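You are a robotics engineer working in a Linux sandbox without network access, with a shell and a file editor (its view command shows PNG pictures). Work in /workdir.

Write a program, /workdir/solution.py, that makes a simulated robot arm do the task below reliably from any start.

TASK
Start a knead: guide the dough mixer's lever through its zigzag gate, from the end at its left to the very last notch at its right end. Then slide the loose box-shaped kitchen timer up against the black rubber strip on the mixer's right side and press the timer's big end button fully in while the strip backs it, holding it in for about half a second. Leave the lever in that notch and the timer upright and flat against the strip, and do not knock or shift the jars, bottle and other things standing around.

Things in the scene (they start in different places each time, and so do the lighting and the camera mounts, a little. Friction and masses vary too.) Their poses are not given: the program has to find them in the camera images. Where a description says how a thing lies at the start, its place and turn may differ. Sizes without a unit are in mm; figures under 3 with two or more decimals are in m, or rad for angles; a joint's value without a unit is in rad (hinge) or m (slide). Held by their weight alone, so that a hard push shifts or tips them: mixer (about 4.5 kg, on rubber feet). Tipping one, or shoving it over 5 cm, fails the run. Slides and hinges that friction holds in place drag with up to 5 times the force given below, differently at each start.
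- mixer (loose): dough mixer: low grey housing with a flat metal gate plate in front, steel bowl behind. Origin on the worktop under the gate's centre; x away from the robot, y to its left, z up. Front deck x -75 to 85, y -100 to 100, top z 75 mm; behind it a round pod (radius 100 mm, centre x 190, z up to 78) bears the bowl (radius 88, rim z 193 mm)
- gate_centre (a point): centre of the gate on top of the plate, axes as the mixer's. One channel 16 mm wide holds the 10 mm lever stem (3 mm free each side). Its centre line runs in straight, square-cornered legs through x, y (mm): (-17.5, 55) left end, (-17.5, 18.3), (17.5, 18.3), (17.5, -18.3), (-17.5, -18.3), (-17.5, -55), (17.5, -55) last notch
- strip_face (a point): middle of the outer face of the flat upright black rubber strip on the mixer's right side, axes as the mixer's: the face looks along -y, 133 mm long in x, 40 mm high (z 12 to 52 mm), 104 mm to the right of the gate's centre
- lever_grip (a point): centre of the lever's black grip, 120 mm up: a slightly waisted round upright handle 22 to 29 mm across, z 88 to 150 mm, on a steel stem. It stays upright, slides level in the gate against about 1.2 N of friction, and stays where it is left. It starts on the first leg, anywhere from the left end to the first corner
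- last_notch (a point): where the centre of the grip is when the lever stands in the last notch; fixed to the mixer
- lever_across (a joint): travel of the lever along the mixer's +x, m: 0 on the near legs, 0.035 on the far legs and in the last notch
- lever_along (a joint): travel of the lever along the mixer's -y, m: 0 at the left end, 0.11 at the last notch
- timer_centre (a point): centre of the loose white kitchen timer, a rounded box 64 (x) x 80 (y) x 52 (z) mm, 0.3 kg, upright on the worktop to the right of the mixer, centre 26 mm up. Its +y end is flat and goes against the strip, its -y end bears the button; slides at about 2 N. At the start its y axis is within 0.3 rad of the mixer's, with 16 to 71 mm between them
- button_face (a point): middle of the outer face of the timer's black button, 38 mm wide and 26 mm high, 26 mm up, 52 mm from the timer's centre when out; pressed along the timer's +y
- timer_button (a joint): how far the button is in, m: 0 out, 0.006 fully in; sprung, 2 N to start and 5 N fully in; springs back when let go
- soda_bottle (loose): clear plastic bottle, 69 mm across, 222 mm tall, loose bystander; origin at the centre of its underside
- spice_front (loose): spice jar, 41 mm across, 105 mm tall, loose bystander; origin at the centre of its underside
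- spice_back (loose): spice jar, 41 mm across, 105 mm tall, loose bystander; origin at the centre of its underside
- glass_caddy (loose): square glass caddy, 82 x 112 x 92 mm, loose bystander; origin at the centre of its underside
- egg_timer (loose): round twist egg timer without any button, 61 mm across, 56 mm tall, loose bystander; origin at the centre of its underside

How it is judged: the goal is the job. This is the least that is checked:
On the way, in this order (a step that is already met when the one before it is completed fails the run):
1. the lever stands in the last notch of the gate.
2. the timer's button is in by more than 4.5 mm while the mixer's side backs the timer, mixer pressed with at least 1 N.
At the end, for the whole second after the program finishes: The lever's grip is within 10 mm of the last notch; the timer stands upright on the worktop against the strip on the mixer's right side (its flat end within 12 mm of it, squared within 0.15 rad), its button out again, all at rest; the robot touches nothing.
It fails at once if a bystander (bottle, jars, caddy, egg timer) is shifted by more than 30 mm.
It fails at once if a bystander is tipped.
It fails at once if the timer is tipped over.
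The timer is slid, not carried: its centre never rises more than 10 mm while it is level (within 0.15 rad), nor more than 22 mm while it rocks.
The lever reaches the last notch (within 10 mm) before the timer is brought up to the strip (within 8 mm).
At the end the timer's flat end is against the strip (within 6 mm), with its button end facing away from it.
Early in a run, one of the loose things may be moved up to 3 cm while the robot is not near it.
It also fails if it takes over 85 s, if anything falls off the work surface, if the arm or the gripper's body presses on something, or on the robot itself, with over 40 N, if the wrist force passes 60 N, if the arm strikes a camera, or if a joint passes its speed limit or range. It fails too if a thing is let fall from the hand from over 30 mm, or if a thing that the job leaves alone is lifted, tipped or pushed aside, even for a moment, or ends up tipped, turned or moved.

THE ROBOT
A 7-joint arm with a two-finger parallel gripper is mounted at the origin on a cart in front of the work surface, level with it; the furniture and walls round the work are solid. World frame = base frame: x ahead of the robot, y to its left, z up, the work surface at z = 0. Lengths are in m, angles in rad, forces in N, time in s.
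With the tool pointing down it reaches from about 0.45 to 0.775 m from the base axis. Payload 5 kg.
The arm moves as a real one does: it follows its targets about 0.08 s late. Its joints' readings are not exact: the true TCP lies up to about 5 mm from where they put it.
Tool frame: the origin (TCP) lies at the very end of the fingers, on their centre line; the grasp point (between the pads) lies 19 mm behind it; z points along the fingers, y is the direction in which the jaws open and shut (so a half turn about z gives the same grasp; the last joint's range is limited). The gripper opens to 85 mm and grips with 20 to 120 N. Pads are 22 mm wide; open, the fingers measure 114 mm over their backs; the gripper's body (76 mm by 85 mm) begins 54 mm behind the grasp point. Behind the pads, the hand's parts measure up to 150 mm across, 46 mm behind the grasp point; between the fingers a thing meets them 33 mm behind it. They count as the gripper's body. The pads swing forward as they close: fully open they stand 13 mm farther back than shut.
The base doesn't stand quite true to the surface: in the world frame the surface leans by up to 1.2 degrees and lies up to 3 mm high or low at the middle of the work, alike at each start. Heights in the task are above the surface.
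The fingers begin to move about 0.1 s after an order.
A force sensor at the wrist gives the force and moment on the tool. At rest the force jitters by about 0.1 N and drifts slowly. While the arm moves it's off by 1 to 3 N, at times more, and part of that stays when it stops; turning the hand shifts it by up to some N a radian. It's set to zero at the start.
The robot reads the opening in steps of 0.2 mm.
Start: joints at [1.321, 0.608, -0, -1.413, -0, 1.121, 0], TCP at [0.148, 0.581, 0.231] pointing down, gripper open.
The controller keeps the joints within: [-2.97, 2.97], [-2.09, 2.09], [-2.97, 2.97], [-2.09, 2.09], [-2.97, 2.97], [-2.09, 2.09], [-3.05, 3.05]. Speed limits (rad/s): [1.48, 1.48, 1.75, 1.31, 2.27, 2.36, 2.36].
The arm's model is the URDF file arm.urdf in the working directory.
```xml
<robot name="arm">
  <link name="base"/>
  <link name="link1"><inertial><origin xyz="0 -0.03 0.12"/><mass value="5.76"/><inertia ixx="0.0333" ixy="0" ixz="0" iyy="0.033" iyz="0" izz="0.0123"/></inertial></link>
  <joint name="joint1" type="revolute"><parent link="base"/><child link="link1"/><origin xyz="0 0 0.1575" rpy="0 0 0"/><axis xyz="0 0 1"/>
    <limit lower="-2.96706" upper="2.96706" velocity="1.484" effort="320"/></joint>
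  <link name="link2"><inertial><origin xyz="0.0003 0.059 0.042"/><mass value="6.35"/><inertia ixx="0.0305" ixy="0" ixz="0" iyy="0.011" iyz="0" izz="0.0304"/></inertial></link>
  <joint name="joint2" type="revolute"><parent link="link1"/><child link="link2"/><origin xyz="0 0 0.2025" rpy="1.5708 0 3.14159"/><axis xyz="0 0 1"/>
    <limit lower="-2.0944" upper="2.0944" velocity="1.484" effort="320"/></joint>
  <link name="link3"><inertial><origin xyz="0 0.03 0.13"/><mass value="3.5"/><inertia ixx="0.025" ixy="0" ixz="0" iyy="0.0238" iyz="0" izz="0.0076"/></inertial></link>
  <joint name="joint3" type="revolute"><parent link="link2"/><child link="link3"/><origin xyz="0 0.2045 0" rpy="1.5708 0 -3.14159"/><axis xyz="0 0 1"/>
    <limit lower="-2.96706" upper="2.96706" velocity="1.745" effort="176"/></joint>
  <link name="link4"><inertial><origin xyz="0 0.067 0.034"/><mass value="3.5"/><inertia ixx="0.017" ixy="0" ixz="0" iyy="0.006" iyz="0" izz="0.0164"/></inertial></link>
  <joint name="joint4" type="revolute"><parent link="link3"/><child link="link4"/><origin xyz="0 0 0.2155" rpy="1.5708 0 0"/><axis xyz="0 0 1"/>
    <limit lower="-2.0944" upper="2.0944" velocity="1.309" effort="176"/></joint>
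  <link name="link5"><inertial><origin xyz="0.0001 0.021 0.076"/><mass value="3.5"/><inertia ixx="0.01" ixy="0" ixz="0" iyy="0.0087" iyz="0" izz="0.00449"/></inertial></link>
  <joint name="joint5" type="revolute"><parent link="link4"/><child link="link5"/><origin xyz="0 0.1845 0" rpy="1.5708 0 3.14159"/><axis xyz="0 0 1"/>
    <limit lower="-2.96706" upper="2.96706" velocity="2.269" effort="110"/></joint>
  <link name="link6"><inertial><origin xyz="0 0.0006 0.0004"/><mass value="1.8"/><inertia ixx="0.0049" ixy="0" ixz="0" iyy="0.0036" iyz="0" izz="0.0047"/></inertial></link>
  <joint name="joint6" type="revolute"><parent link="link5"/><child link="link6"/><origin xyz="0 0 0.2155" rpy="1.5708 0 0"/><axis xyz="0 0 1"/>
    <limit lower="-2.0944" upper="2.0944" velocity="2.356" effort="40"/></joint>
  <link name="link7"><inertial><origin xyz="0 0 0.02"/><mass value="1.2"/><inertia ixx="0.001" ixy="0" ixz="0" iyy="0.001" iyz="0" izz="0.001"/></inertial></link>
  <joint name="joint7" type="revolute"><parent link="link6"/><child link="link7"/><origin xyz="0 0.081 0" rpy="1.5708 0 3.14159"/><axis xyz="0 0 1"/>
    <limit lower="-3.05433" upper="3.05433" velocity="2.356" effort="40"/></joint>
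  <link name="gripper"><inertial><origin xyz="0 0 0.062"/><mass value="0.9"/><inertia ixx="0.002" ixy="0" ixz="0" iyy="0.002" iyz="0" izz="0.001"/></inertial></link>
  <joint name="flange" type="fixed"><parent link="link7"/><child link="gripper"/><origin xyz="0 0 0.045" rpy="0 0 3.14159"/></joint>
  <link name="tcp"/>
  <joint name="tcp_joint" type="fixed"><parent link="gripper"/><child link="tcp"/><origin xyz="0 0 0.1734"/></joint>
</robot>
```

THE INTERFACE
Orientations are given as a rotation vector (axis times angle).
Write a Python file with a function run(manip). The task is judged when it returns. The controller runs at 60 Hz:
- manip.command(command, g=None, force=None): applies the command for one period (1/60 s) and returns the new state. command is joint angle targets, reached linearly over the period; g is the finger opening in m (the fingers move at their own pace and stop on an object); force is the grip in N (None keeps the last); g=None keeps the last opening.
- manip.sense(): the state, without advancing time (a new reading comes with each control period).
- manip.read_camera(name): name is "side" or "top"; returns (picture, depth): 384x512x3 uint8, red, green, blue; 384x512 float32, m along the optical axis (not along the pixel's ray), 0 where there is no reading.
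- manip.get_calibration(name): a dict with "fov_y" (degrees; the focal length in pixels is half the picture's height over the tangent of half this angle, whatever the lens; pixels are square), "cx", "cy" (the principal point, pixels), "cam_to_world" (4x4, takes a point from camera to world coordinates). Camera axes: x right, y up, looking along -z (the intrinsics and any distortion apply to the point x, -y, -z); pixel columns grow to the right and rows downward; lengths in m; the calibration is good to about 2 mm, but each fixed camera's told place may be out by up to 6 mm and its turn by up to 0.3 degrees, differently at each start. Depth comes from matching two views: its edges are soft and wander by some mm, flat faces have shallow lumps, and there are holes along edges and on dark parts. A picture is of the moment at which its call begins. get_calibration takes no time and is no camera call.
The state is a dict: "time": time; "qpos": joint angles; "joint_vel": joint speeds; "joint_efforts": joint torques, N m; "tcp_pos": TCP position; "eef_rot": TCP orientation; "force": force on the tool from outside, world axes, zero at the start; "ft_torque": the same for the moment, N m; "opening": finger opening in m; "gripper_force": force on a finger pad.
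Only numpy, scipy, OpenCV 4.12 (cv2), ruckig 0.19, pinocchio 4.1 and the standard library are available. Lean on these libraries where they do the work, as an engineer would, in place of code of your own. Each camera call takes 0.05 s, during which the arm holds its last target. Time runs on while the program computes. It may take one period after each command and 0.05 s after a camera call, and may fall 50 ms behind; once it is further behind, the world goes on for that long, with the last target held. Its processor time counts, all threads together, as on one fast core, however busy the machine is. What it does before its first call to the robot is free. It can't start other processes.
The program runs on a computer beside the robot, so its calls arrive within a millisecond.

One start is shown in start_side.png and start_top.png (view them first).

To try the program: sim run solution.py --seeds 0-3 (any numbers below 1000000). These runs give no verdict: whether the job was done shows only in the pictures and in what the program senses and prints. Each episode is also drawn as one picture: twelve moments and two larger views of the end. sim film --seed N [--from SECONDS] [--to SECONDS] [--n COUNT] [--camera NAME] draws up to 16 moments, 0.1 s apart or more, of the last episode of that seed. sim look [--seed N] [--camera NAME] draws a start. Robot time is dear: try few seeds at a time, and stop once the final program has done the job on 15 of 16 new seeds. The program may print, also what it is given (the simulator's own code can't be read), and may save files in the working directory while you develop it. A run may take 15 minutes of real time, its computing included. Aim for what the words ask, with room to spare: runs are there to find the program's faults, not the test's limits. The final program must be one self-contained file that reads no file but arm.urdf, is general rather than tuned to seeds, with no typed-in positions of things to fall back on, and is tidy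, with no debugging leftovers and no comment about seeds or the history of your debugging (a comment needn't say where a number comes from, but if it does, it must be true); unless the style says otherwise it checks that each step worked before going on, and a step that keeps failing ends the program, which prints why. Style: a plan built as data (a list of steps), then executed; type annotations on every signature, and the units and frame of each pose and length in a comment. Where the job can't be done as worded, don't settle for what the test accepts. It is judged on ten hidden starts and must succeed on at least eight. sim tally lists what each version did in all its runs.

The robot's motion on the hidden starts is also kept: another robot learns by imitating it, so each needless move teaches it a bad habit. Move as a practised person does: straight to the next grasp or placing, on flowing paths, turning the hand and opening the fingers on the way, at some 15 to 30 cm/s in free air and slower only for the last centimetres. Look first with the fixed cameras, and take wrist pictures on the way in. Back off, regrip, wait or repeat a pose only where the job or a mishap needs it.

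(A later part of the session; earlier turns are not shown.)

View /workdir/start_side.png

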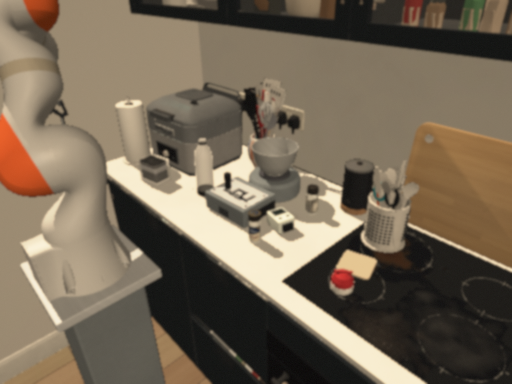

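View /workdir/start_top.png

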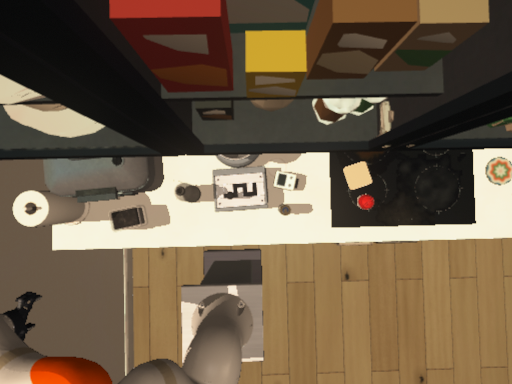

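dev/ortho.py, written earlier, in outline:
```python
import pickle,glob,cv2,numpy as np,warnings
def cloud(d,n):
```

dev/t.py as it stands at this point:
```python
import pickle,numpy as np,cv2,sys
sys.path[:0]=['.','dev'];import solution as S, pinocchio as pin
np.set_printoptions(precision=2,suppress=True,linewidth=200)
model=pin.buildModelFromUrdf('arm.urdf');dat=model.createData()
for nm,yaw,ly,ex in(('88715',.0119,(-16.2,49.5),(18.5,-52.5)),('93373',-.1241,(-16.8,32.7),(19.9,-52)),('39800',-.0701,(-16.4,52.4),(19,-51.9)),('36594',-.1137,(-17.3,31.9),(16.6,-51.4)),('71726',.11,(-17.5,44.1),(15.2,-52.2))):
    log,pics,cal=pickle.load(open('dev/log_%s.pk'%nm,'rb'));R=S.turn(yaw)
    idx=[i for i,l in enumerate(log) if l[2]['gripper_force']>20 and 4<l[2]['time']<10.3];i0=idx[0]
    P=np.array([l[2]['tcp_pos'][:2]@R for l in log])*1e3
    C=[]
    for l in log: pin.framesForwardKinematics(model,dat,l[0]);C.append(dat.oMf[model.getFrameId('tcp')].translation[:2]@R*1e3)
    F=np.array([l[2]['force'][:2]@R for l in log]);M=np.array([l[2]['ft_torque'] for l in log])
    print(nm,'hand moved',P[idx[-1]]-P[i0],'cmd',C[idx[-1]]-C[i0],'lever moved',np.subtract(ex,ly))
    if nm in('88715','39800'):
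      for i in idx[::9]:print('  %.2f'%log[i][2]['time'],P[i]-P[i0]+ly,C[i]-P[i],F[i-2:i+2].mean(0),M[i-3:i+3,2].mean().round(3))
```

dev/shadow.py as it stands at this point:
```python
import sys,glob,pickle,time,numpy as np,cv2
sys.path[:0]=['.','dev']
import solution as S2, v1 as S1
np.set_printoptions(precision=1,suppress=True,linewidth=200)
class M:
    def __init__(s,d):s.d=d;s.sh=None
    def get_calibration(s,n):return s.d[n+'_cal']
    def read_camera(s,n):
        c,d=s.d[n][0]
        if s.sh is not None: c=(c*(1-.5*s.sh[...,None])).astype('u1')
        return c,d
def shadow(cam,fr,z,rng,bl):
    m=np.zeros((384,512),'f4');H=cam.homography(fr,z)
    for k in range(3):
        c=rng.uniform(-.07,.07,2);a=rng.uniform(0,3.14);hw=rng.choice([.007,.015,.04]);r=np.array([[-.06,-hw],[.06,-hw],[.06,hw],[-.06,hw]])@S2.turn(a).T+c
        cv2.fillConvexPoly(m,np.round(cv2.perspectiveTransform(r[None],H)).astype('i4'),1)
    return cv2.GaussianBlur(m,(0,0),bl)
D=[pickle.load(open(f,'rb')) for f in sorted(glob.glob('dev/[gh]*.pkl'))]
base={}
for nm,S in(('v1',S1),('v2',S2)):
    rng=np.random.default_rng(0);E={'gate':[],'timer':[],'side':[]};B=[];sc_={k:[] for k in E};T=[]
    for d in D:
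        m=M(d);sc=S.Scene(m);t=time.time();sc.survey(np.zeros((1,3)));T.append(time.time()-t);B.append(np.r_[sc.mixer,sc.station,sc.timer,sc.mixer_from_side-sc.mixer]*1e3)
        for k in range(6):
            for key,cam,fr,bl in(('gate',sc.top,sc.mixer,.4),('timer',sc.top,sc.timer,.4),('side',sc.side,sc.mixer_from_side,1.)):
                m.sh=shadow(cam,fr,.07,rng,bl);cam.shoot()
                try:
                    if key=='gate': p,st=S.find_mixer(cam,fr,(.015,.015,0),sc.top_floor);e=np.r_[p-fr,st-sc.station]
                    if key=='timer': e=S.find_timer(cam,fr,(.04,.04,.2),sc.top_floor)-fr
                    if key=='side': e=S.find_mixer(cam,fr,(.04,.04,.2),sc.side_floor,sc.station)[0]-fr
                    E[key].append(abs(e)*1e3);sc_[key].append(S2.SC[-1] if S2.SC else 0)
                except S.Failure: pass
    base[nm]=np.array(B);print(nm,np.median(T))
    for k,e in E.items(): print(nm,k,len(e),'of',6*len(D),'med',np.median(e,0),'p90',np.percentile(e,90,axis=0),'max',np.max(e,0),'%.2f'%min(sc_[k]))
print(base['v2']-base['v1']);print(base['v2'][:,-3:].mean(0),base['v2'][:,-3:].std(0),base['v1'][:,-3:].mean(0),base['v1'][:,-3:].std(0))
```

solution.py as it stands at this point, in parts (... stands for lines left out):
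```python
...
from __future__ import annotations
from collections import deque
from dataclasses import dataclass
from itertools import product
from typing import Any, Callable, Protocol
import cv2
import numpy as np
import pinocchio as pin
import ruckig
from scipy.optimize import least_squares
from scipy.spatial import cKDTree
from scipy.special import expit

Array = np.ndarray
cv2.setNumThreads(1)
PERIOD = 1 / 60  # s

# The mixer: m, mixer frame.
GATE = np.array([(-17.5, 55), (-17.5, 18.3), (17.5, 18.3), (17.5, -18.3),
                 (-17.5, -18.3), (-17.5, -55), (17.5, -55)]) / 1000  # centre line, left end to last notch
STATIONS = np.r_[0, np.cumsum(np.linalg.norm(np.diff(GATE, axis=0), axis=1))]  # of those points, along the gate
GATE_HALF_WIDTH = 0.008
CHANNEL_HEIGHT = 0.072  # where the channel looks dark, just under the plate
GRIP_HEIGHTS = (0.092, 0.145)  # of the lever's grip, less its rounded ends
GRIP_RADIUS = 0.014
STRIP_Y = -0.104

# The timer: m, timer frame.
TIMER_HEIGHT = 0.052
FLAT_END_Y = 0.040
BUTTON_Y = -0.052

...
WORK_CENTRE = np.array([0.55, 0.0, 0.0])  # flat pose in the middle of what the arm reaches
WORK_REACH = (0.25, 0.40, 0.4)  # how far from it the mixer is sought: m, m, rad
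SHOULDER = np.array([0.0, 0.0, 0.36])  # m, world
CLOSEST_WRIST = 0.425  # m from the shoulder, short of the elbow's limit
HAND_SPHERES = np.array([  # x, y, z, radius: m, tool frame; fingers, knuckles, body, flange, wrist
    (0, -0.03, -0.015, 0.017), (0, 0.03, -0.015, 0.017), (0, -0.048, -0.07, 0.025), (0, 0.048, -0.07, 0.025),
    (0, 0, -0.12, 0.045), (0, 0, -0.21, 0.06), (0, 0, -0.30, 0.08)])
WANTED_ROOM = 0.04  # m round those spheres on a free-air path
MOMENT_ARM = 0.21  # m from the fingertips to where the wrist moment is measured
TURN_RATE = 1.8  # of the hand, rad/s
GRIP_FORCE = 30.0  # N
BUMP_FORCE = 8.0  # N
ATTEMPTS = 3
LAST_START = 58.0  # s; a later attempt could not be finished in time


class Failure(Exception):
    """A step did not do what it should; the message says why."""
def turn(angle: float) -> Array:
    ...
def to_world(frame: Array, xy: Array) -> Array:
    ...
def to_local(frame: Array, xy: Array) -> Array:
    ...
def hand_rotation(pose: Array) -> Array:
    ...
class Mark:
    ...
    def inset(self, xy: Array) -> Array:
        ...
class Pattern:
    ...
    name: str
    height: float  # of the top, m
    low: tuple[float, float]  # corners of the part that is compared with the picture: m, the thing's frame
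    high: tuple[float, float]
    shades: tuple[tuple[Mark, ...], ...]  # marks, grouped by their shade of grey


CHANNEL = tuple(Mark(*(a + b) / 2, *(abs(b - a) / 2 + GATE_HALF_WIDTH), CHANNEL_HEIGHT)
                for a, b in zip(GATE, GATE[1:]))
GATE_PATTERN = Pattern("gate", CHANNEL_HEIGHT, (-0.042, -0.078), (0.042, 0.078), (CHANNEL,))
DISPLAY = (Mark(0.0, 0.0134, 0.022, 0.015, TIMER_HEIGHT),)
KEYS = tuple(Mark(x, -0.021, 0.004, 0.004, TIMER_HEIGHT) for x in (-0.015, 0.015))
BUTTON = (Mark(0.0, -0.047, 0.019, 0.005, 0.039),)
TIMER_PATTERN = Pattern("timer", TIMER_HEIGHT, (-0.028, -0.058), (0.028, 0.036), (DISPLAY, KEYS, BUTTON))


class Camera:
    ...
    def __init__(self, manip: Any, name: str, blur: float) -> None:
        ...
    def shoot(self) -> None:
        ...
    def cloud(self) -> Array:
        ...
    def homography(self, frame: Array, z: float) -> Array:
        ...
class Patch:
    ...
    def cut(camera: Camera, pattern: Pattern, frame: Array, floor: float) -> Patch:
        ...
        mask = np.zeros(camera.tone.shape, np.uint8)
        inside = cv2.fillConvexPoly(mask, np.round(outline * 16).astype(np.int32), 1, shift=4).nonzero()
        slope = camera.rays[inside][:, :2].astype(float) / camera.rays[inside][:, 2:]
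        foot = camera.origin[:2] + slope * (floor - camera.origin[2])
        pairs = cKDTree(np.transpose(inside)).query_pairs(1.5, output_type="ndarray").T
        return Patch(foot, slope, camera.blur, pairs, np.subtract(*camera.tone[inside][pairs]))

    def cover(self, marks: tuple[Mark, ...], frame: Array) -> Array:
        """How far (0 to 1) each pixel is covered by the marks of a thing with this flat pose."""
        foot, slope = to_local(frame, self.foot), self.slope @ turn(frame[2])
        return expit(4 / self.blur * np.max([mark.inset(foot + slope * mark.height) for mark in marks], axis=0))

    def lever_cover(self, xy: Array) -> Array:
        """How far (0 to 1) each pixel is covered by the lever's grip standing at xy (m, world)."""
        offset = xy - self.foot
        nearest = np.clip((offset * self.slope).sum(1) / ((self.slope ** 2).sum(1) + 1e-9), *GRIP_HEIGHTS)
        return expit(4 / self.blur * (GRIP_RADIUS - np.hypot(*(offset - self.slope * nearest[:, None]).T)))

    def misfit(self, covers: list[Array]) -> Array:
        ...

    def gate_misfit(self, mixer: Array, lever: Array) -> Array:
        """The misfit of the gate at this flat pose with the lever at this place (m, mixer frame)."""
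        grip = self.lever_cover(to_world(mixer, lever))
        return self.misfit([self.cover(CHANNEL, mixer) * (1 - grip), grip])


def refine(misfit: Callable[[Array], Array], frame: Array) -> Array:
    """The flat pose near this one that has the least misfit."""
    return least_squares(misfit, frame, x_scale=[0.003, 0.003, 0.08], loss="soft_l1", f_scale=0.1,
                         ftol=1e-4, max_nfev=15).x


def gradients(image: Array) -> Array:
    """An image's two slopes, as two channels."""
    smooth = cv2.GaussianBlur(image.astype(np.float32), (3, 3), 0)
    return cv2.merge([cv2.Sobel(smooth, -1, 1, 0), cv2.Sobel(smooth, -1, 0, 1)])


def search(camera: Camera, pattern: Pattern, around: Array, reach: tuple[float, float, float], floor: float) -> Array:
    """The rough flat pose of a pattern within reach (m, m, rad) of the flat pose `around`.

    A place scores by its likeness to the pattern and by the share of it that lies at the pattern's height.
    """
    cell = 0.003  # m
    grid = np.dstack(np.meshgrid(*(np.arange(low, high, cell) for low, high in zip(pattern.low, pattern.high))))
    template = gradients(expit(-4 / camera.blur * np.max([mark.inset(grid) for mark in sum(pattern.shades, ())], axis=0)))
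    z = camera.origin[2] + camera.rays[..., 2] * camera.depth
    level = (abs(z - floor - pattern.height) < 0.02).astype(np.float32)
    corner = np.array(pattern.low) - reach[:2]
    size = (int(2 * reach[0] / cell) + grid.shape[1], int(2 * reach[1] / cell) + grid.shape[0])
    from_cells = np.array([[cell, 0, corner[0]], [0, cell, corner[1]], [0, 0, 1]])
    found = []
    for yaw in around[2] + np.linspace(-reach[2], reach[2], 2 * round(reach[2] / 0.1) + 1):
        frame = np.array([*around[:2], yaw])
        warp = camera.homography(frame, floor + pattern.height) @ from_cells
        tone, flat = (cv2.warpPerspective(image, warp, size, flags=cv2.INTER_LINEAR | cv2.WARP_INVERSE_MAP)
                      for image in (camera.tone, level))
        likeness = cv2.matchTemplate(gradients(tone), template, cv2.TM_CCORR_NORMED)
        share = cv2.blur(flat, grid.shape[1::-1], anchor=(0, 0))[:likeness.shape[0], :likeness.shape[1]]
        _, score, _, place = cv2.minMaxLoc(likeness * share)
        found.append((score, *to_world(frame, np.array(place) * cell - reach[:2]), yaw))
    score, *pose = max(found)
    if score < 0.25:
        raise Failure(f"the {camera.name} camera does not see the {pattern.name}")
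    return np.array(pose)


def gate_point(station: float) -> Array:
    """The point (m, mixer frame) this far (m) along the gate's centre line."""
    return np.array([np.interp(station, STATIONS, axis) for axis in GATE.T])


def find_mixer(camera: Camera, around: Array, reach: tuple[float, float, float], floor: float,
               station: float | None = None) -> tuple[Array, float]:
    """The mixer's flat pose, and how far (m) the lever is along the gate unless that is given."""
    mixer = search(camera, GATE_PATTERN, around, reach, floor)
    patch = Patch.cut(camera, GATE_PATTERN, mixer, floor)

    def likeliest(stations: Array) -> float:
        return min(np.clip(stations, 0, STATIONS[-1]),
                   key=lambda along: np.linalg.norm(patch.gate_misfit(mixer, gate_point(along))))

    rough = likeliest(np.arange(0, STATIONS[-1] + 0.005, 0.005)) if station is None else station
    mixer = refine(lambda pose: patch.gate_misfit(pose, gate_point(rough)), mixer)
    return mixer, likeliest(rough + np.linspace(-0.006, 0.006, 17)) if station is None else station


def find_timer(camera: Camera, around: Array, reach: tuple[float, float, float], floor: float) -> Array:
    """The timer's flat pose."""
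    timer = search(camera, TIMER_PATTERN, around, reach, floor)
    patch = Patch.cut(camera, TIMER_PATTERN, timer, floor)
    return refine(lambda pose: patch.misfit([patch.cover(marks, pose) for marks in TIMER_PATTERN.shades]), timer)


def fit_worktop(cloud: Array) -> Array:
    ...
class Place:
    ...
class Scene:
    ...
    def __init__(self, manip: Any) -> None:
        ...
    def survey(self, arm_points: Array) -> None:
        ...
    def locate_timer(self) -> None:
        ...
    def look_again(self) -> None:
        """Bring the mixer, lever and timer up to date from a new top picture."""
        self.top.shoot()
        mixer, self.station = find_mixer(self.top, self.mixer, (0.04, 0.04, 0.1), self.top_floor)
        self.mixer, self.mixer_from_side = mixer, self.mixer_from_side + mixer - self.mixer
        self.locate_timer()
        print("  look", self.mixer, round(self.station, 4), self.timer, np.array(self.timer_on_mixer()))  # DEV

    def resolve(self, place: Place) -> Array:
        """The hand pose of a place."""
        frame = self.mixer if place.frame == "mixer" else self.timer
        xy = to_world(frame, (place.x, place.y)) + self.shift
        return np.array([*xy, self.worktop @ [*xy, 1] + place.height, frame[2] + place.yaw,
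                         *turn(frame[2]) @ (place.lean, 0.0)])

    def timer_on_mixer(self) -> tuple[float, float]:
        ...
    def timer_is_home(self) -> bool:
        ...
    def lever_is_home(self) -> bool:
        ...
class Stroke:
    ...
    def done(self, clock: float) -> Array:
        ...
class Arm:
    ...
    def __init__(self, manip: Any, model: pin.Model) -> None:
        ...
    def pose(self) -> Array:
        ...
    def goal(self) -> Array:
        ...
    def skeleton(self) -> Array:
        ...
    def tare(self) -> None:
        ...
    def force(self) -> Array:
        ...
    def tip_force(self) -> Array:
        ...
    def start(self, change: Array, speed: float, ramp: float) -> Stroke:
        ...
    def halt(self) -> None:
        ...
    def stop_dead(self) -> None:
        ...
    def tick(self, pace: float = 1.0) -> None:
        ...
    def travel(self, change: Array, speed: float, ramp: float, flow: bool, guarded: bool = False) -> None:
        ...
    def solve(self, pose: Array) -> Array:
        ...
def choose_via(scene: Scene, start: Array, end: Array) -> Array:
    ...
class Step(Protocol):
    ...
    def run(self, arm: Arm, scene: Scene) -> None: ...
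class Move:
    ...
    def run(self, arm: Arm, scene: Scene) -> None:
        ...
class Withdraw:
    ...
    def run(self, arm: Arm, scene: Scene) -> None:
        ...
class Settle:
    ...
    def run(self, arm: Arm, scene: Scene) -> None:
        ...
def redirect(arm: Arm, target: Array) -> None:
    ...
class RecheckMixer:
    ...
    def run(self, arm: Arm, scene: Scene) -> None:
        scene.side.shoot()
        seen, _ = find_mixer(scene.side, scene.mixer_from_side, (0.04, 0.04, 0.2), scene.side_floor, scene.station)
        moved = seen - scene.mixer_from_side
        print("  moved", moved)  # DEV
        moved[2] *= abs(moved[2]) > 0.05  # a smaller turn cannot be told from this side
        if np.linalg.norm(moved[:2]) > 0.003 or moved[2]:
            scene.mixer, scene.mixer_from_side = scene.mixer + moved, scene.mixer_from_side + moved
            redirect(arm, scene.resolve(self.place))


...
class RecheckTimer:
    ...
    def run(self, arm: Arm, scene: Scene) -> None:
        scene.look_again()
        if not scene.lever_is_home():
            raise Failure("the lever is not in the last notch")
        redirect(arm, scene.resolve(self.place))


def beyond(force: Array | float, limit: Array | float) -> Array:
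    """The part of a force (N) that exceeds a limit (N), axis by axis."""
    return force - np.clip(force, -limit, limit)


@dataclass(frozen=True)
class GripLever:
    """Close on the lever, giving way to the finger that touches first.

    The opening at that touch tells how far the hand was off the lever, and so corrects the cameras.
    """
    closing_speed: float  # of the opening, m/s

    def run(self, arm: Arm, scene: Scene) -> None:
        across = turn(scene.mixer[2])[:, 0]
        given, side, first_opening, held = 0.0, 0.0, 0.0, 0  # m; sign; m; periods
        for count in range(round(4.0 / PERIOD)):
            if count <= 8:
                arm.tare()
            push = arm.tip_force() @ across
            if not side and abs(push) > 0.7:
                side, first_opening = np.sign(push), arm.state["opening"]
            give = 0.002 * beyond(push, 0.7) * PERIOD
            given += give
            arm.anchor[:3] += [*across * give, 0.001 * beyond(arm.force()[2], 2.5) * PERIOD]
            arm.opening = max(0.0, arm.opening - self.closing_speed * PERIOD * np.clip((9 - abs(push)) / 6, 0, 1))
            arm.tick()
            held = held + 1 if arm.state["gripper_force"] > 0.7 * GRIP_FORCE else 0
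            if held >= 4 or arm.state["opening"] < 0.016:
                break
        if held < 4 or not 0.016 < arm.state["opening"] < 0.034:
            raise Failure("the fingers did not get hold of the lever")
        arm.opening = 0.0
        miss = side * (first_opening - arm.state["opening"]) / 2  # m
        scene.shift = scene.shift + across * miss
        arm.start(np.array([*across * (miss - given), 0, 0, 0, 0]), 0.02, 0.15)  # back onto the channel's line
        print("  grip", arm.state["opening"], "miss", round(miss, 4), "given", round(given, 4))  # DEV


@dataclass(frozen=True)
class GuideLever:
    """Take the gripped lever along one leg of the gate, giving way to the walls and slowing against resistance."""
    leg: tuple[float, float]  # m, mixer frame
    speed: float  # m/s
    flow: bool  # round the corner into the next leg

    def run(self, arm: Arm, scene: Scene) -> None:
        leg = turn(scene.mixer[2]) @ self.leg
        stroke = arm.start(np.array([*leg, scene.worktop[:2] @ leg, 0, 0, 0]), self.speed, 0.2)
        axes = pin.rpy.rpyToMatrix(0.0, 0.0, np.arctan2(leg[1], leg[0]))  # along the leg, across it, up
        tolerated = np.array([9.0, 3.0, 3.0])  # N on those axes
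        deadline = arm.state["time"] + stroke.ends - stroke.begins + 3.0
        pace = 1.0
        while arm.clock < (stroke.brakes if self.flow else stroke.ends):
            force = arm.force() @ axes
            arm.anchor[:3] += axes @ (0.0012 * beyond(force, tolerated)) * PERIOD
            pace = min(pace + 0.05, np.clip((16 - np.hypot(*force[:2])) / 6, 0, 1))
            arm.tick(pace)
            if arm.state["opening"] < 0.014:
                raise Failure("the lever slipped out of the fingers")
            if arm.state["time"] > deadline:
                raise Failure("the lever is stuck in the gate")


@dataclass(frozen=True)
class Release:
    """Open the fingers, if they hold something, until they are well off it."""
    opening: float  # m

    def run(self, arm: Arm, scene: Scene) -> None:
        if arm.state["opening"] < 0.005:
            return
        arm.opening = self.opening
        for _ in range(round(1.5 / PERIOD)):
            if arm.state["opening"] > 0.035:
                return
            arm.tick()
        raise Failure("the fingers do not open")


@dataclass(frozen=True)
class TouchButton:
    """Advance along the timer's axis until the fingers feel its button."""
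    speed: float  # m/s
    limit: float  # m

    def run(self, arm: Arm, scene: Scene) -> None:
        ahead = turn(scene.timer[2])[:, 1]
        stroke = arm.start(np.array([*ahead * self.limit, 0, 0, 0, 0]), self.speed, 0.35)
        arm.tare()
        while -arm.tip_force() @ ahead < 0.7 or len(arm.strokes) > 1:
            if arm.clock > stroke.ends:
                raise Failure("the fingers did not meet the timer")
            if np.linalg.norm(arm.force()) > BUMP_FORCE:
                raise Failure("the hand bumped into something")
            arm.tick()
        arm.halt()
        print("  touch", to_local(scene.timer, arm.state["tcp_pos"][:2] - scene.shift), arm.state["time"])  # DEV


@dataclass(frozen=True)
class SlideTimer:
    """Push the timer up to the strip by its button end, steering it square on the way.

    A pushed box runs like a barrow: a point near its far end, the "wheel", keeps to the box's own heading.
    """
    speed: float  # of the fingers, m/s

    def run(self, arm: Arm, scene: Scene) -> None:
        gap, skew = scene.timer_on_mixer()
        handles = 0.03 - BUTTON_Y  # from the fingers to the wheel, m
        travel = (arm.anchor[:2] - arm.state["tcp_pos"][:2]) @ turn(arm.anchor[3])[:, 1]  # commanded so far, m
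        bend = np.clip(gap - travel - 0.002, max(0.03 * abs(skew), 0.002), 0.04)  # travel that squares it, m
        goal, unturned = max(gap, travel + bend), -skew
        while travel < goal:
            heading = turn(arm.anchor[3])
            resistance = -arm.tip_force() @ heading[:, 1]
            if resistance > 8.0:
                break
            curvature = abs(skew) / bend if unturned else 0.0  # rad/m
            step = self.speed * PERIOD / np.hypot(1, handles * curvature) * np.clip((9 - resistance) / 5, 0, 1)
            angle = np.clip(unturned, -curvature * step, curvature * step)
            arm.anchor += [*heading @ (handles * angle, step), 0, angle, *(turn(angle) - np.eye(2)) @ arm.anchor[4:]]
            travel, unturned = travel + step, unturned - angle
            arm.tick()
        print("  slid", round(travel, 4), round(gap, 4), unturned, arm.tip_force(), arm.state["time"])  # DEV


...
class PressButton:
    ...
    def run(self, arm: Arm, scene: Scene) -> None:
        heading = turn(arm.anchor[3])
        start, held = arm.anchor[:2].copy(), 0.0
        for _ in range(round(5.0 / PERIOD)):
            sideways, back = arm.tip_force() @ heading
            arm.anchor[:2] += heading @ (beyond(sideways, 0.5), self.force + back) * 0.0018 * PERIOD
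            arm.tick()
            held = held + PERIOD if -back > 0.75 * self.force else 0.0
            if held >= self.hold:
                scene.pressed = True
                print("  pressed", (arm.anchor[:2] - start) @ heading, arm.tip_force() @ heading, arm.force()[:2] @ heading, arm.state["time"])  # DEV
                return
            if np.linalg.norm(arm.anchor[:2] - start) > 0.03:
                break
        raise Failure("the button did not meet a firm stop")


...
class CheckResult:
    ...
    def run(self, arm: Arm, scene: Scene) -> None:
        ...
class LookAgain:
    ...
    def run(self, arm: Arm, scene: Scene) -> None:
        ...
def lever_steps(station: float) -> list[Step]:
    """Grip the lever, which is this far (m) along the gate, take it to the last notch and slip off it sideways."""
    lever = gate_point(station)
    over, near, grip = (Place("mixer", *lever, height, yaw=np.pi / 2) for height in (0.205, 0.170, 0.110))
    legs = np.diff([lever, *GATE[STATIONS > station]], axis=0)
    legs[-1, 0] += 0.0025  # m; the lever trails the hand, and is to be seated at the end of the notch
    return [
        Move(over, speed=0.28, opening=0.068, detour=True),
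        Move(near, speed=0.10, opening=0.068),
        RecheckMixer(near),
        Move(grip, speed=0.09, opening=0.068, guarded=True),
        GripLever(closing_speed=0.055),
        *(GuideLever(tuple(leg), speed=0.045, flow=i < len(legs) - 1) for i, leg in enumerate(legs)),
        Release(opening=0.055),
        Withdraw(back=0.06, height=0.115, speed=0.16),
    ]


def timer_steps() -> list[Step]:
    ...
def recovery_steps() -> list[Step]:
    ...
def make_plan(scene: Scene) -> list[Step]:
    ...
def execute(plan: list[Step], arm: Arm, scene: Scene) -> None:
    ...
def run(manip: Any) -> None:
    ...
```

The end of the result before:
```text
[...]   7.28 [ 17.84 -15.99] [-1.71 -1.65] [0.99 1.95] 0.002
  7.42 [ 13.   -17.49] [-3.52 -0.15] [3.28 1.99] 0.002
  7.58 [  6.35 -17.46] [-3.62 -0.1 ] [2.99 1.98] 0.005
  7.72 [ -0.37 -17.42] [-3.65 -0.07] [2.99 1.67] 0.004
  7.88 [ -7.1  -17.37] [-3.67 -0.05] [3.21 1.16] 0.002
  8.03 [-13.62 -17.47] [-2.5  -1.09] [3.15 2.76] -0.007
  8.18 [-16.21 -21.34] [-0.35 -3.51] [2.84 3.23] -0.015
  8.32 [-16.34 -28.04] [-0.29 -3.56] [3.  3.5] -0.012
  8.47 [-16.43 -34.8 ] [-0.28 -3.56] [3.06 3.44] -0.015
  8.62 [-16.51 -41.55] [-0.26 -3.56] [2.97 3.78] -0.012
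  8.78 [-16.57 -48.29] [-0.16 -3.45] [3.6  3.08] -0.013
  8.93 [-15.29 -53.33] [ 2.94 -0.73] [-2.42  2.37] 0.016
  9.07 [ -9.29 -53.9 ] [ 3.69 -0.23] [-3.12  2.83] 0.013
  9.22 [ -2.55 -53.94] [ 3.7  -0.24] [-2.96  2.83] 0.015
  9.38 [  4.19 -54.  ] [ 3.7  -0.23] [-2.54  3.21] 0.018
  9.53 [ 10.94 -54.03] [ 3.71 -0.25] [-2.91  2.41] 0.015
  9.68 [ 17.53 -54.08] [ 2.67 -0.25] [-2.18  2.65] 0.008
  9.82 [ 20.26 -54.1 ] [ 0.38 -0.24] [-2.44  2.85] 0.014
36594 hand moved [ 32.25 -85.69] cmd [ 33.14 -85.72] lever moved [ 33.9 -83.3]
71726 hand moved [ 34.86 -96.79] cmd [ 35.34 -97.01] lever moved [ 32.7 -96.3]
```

```bash
cd /workdir; python - <<'E'
s=open('solution.py').read()
a=s.index("CHANNEL = tuple(");b=s.index("DISPLAY = (")
s=s[:a]+'''CHANNEL = tuple(Mark(*(a + b) / 2, *(abs(b - a) / 2 + 0.007), 0.072) for a, b in zip(GATE, GATE[1:]))
PLATE_SURROUND = (*(Mark(x, 0.0, 0.01, 0.11, PLATE_HEIGHT) for x in (-0.07, 0.07)),
                  *(Mark(0.0, y, 0.08, 0.01, PLATE_HEIGHT) for y in (-0.10, 0.10)))
SCREWS = tuple(Mark(x, y, 0.002, 0.002, PLATE_HEIGHT) for x, y in product((-0.045, 0.045), (-0.08, 0.08)))
GATE_PATTERN = Pattern("gate", PLATE_HEIGHT, (-0.068, -0.096), (0.068, 0.096), (CHANNEL, PLATE_SURROUND, SCREWS))
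'''+s[b:]
s=s.replace("GATE_HALF_WIDTH = 0.008\n","").replace("CHANNEL_HEIGHT = 0.072  # where the channel looks dark, just under the plate\n","PLATE_HEIGHT = 0.076\n")
s=s.replace("GRIP_HEIGHTS = (0.092, 0.145)  # of the lever's grip, less its rounded ends\nGRIP_RADIUS = 0.014\n","GRIP_HEIGHTS = (0.09, 0.15)  # bottom and top of the lever's grip\nGRIP_RADIUS = 0.012\n")
a=s.index("    def cover(self");b=s.index("    def lever_cover")
s=s[:a]+'''    def covers(self, pattern: Pattern, frame: Array) -> Array:
        """How far (0 to 1) each pixel is covered by each shade of a pattern that has this flat pose."""
        foot, slope = to_local(frame, self.foot), self.slope @ turn(frame[2])
        insets = [np.max([mark.inset(foot + slope * mark.height) for mark in marks], axis=0) for marks in pattern.shades]
        return expit(4 / self.blur * np.array(insets))

'''+s[b:]
a=s.index("    def lever_cover");b=s.index("def refine(")
s=s[:a]+'''    def with_lever(self, covers: Array, xy: Array) -> Array:
        """Those covers with the lever's grip in front of them, standing at xy (m, world)."""
        offset = xy - self.foot
        nearest = np.clip((offset * self.slope).sum(1) / ((self.slope ** 2).sum(1) + 1e-9), *GRIP_HEIGHTS)
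        grip = expit(4 / self.blur * (GRIP_RADIUS - np.hypot(*(offset - self.slope * nearest[:, None]).T)))
        return np.vstack([covers * (1 - grip), grip])

    def misfit(self, covers: Array) -> Array:
        """The steps in tone left unexplained by these covers, each in the dark shade that suits it best."""
        basis = covers[:, self.pairs[0]] - covers[:, self.pairs[1]]
        shades = np.linalg.solve(basis @ basis.T + 1e-6 * np.eye(len(basis)), basis @ self.steps)
        return np.minimum(shades, 0) @ basis - self.steps


'''+s[b:]
a=s.index("    def likeliest");b=s.index("def find_timer")
s=s[:a]+'''    def misfit(pose: Array, covers: Array, along: float) -> Array:
        return patch.misfit(patch.with_lever(covers, to_world(pose, gate_point(along))))

    def likeliest(pose: Array, stations: Array) -> float:
        covers = patch.covers(GATE_PATTERN, pose)
        return min(np.clip(stations, 0, STATIONS[-1]), key=lambda along: np.linalg.norm(misfit(pose, covers, along)))

    rough = likeliest(mixer, np.arange(0, STATIONS[-1] + 0.006, 0.006)) if station is None else station
    mixer = refine(lambda pose: misfit(pose, patch.covers(GATE_PATTERN, pose), rough), mixer)
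    return mixer, likeliest(mixer, rough + np.linspace(-0.006, 0.006, 17)) if station is None else station


'''+s[b:]
s=s.replace("patch.misfit([patch.cover(marks, pose) for marks in TIMER_PATTERN.shades])","patch.misfit(patch.covers(TIMER_PATTERN, pose))")
s=s.replace("    if score < 0.25:","    SC.append(score)  # DEV\n    if score < 0.25:").replace("def gate_point","SC = []  # DEV\ndef gate_point")
s=s.replace('''    legs = np.diff([lever, *GATE[STATIONS > station]], axis=0)
    legs[-1, 0] += 0.0025  # m; the lever trails the hand, and is to be seated at the end of the notch
''','''    corners = GATE + LEVER_TRAIL * np.array([(0, 0), (0, -1), (1, -1), (1, -1), (-1, -1), (-1, -1), (2, -1)])
    legs = np.diff([lever, *corners[STATIONS > station]], axis=0)
''')
s=s.replace("BUMP_FORCE = 8.0","LEVER_TRAIL = 0.0015  # m by which the dragged lever trails the hand, as the fingers flex\nBUMP_FORCE = 8.0")
s=s.replace("handles = 0.03 - BUTTON_Y","handles = FLAT_END_Y - BUTTON_Y").replace('a point near its far end, the "wheel"','the middle of its far end, the "wheel"')
s=s.replace("(beyond(sideways, 0.5), self.force + back) * 0.0018 * PERIOD","(0.003 * beyond(sideways, 0.4), 0.0018 * (self.force + back)) * PERIOD")
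s=s.replace("if held >= self.hold:","if held >= self.hold and (abs(sideways) < 1.5 or held >= 1.5 * self.hold):")
open('solution.py','w').write(s)
E
sed -i "s/for nm,S in(('v1',S1),('v2',S2))/for nm,S in(('v2',S2),)/; s/^print(base.*/print(base['v2'][:,-3:].mean(0),base['v2'][:,-3:].std(0))/" dev/shadow.py; OMP_NUM_THREADS=1 python dev/shadow.py
cat > dev/t.py <<'E'
import pickle,numpy as np,cv2,sys
sys.path[:0]=['.','dev'];import solution as S
from ortho import ortho
np.set_printoptions(precision=4,suppress=True,linewidth=200)
rows=[]
for nm in sys.argv[1:]:
    log,pics,cal=pickle.load(open('dev/log_%s.pk'%nm,'rb'));it=iter(pics)
    class Mm:
        def get_calibration(s,n):return cal[n]
        def read_camera(s,n):return next(it)[2]
    S.SC.clear();sc=S.Scene(Mm());sc.survey(np.zeros((1,3)));print(nm,sc.mixer,sc.station,sc.timer)
    o=lambda k:ortho(pics[k][2][0],cal['top'],sc.timer,sc.timer[2],sc.top_floor+.052,.12,.06,.0005)[:240,:480]
    r=[o(0)];sc.side.shoot();print('  moved',S.find_mixer(sc.side,sc.mixer_from_side,(.04,.04,.2),sc.side_floor,sc.station)[0]-sc.mixer_from_side)
    sc.look_again();r.append(o(3));sc.look_again();r.append(o(4));rows.append(np.hstack(r));print('  ',np.round(S.SC,2))
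cv2.imwrite('dev/o.png',np.vstack(rows)[...,::-1])
E
python dev/t.py 71726 36594 88715 93373 39800
```

View /workdir/dev/o.png

```text
v2 0.8453778028488159
v2 gate 84 of 84 med [0.  0.1 0.7 0. ] p90 [0.1 0.2 2.9 0.8] max [0.3 0.3 7.  0.8] 0.45
v2 timer 84 of 84 med [0.1 0.1 3. ] p90 [0.3 0.2 8.9] max [ 0.8  0.3 17.8] 0.48
v2 side 84 of 84 med [0.4 0.4 6.7] p90 [ 0.8  0.9 17.9] max [ 1.3  1.9 27.9] 0.29
[-2.2  0.6  8.4] [5.3 6.6 8.3]
71726 [ 0.4947 -0.0565  0.1125] 0.0105 [ 0.5338 -0.2222  0.1394]
  moved [ 0.0001  0.0001 -0.0022]
  look [ 0.4947 -0.0561  0.11  ] 0.2135 [ 0.5337 -0.2222  0.1373] [0.0253 0.0273]
  look [ 0.4947 -0.0561  0.1097] 0.2135 [ 0.533  -0.1973  0.109 ] [ 0.0005 -0.0007]
   [0.67 0.49 0.67 0.48 0.68 0.7  0.67 0.68]
36594 [ 0.5552 -0.0545 -0.1154] 0.0225 [ 0.5566 -0.2605 -0.2605]
  moved [ 0.008  -0.0369  0.2143]
  look [ 0.5552 -0.0544 -0.115 ] 0.2142 [ 0.5566 -0.2605 -0.2608] [ 0.061  -0.1459]
  look [ 0.5552 -0.0544 -0.115 ] 0.2142 [ 0.5718 -0.2011 -0.1244] [-0.0002 -0.0093]
   [0.65 0.47 0.7  0.37 0.63 0.74 0.65 0.67]
88715 [ 0.5031 -0.0267  0.0032] 0.0045000000000000005 [ 0.5264 -0.215   0.1752]
Traceback (most recent call last):
  File "/workdir/dev/t.py", line 13, in <module>
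    r=[o(0)];sc.side.shoot();print('  moved',S.find_mixer(sc.side,sc.mixer_from_side,(.04,.04,.2),sc.side_floor,sc.station)[0]-sc.mixer_from_side)
                                             ~~~~~~~~~~~~^^^^^^^^^^^^^^^^^^^^^^^^^^^^^^^^^^^^^^^^^^^^^^^^^^^^^^^^^^^^^^^^^^
  File "/workdir/solution.py", line 262, in find_mixer
    mixer = search(camera, GATE_PATTERN, around, reach, floor)
  File "/workdir/solution.py", line 249, in search
    raise Failure(f"the {camera.name} camera does not see the {pattern.name}")
solution.Failure: the side camera does not see the gate
```

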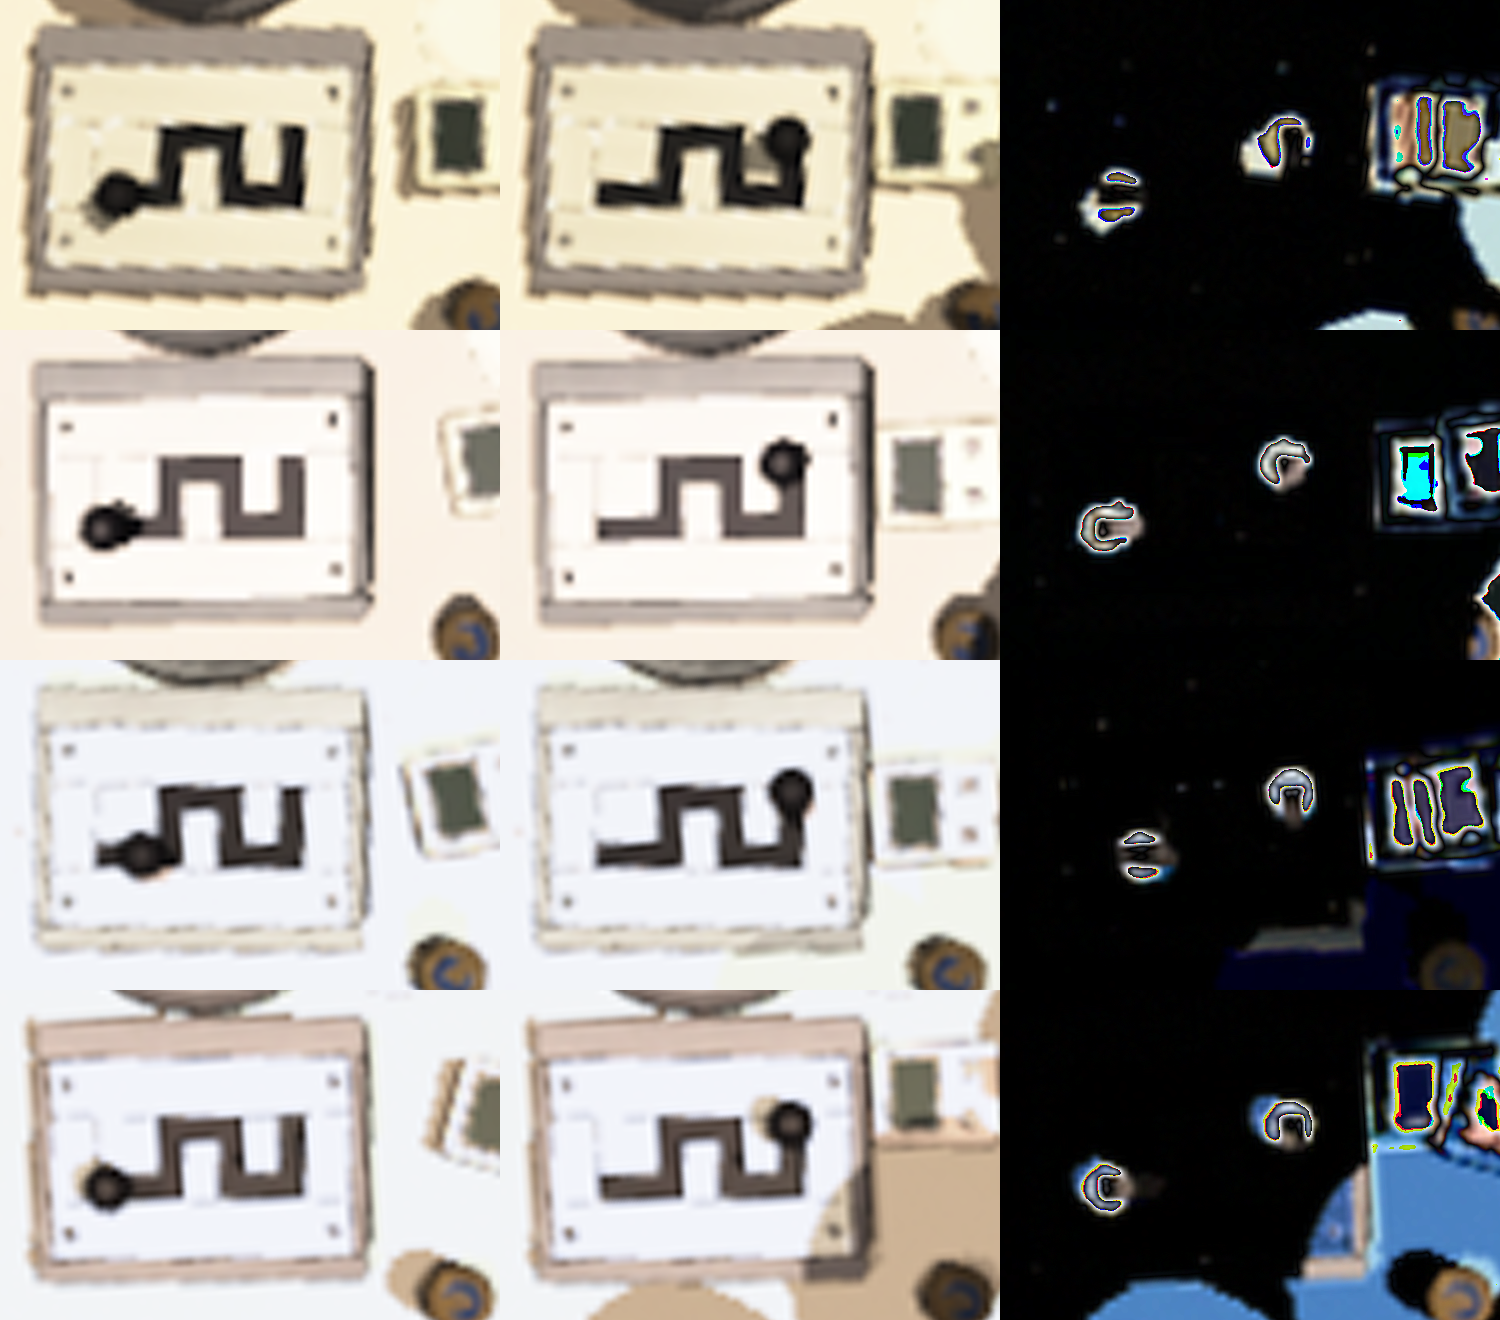

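```bash
cd /workdir; python - <<'E'
s=open('solution.py').read()
a=s.index("def search(");b=s.index("SC = []")
s=s[:a]+'''def drawing(pattern: Pattern, blur: float) -> Array:
    """A pattern as it should look from straight above, its edges fading over `blur` (m); one pixel per CELL."""
    grid = np.dstack(np.meshgrid(*(np.arange(low, high, CELL) for low, high in zip(pattern.low, pattern.high))))
    return expit(-4 / blur * np.max([mark.inset(grid) for marks in pattern.shades for mark in marks], axis=0))


def overhead(camera: Camera, image: Array, pattern: Pattern, frame: Array, floor: float,
             margin: tuple[float, float] = (0.0, 0.0)) -> Array:
    """A camera's image redrawn like `drawing`, over a pattern with this flat pose and a margin (m) round it."""
    low, high = np.subtract(pattern.low, margin), np.add(pattern.high, margin)
    from_cells = np.array([[CELL, 0, low[0]], [0, CELL, low[1]], [0, 0, 1]])
    return cv2.warpPerspective(image, camera.homography(frame, floor + pattern.height) @ from_cells,
                               np.ceil((high - low) / CELL).astype(int), flags=cv2.INTER_LINEAR | cv2.WARP_INVERSE_MAP)


def search(camera: Camera, pattern: Pattern, template: Array, around: Array, reach: Reach, floor: float) -> Array:
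    """The rough flat pose of a pattern that looks like `template`, within reach of the flat pose `around`.

    A place scores by the likeness of its edges and by the share of it that lies at the pattern's height.
    """
    edges = gradients(template)
    z = camera.origin[2] + camera.rays[..., 2] * camera.depth
    level = (abs(z - floor - pattern.height) < 0.02).astype(np.float32)
    found = []
    for yaw in around[2] + np.linspace(-reach[2], reach[2], 2 * round(reach[2] / 0.1) + 1):
        frame = np.array([*around[:2], yaw])
        tone, flat = (overhead(camera, image, pattern, frame, floor, reach[:2]) for image in (camera.tone, level))
        likeness = cv2.matchTemplate(gradients(tone), edges, cv2.TM_CCORR_NORMED)
        share = cv2.blur(flat, template.shape[::-1], anchor=(0, 0))[:likeness.shape[0], :likeness.shape[1]]
        _, score, _, place = cv2.minMaxLoc(likeness * share)
        found.append((score, *to_world(frame, np.array(place) * CELL - reach[:2]), yaw))
    score, *pose = max(found)
    SC.append(score)  # DEV
    if score < 0.2:
        raise Failure(f"the {camera.name} camera does not see the {pattern.name}")
    return np.array(pose)
'''+s[b:]
a=s.index("def find_mixer");b=s.index("    patch = Patch.cut(camera, GATE_PATTERN")
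s=s[:a]+'''def fit_mixer(camera: Camera, mixer: Array, floor: float, station: float | None = None) -> tuple[Array, float]:
    """The mixer's flat pose, from a rough one, and how far (m) the lever is along the gate unless that is given."""
'''+s[b:]
s=s.replace("def find_timer(camera: Camera, around: Array, reach: tuple[float, float, float], floor: float) -> Array:",'''def find_mixer(camera: Camera, around: Array, reach: Reach, floor: float,
               station: float | None = None) -> tuple[Array, float]:
    """As fit_mixer, for a mixer anywhere within reach of the flat pose `around`."""
    rough = search(camera, GATE_PATTERN, drawing(GATE_PATTERN, camera.blur), around, reach, floor)
    return fit_mixer(camera, rough, floor, station)


def find_timer(camera: Camera, around: Array, reach: Reach, floor: float) -> Array:''')
s=s.replace("search(camera, TIMER_PATTERN, around,","search(camera, TIMER_PATTERN, drawing(TIMER_PATTERN, camera.blur), around,")
s=s.replace("Array = np.ndarray\n","Array = np.ndarray\nReach = tuple[float, float, float]  # how far a search goes each way: m in x, m in y, rad\n")
s=s.replace("PERIOD = 1 / 60  # s\n","PERIOD = 1 / 60  # s\nCELL = 0.003  # m per pixel of a picture redrawn from straight above\n")
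s=s.replace("DISPLAY = (",'DECK = Pattern("mixer", PLATE_HEIGHT, (-0.099, -0.123), (0.099, 0.123), ())  # with its outline; matched by picture\nDISPLAY = (',1)
s=s.replace('''    def resolve(self''','''    def follow_mixer(self) -> bool:
        """Whether a new side picture shows the mixer moved since the last one; if so, its pose is updated."""
        before = overhead(self.side, self.side.tone, DECK, self.mixer_from_side, self.side_floor)
        self.side.shoot()
        seen = search(self.side, DECK, before, self.mixer_from_side, (0.039, 0.039, 0.2), self.side_floor)
        print("  moved", seen - self.mixer_from_side, SC[-1])  # DEV
        if np.all(abs(seen - self.mixer_from_side) < (0.004, 0.004, 0.05)):
            return False
        seen, _ = fit_mixer(self.side, seen, self.side_floor, self.station)
        self.mixer, self.mixer_from_side = self.mixer + seen - self.mixer_from_side, seen
        return True

    def resolve(self''')
a=s.index("        scene.side.shoot()\n        seen");b=s.index("            redirect(arm, scene.resolve(self.place))")
s=s[:a]+"        if scene.follow_mixer():\n"+s[b:]
open('solution.py','w').write(s)
E
sed -i "s/sc.side.shoot();print('  moved'.*/sc.follow_mixer();r.append(cv2.resize(pics[2][2][0][150:230,190:290],(300,240),interpolation=cv2.INTER_CUBIC))/" dev/t.py;  python dev/t.py 71726 36594 88715 93373 39800
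```

View /workdir/dev/o.png

```text
71726 [ 0.4947 -0.0565  0.1125] 0.0105 [ 0.5338 -0.2222  0.1394]
  moved [0. 0. 0.] 0.6795158386230469
  look [ 0.4947 -0.0561  0.11  ] 0.2135 [ 0.5337 -0.2222  0.1373] [0.0253 0.0273]
  look [ 0.4947 -0.0561  0.1097] 0.2135 [ 0.533  -0.1973  0.109 ] [ 0.0005 -0.0007]
   [0.67 0.49 0.67 0.68 0.68 0.7  0.67 0.68]
36594 [ 0.5552 -0.0545 -0.1154] 0.0225 [ 0.5566 -0.2605 -0.2605]
  moved [0. 0. 0.] 0.6665104627609253
  look [ 0.5552 -0.0544 -0.115 ] 0.2142 [ 0.5566 -0.2605 -0.2608] [ 0.061  -0.1459]
  look [ 0.5552 -0.0544 -0.115 ] 0.2142 [ 0.5718 -0.2011 -0.1244] [-0.0002 -0.0093]
   [0.65 0.47 0.7  0.67 0.63 0.74 0.65 0.67]
88715 [ 0.5031 -0.0267  0.0032] 0.0045000000000000005 [ 0.5264 -0.215   0.1752]
  moved [0. 0. 0.] 0.5558487176895142
  look [ 0.503  -0.0266  0.0168] 0.215 [ 0.5261 -0.2154  0.1514] [0.0455 0.1346]
  look [ 0.503  -0.0266  0.0166] 0.215 [ 0.5155 -0.1713  0.0602] [0.0009 0.0436]
   [0.6  0.55 0.71 0.56 0.63 0.62 0.62 0.65]
93373 [ 0.5077 -0.1168 -0.1222] 0.021750000000000002 [ 0.5065 -0.2871  0.0914]
  moved [0. 0. 0.] 0.6321242451667786
  look [ 0.508  -0.1166 -0.1172] 0.215 [ 0.5065 -0.2873  0.0913] [0.0266 0.2085]
  look [ 0.508  -0.1166 -0.1174] 0.215 [ 0.5003 -0.2605 -0.1094] [-0.0001  0.008 ]
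   [0.59 0.53 0.67 0.63 0.56 0.67 0.57 0.67]
39800 [ 0.4721 -0.0955 -0.0716] 0.0014999999999999996 [ 0.4793 -0.2875 -0.3487]
  moved [0. 0. 0.] 0.704633355140686
  look [ 0.4722 -0.0951 -0.066 ] 0.215 [ 0.4794 -0.2873 -0.3522] [ 0.0489 -0.2862]
  look [ 0.4722 -0.0951 -0.0654] 0.215 [ 0.4989 -0.2409 -0.0298] [-0.0003  0.0357]
   [0.62 0.59 0.68 0.7  0.62 0.62 0.65 0.6 ]
```

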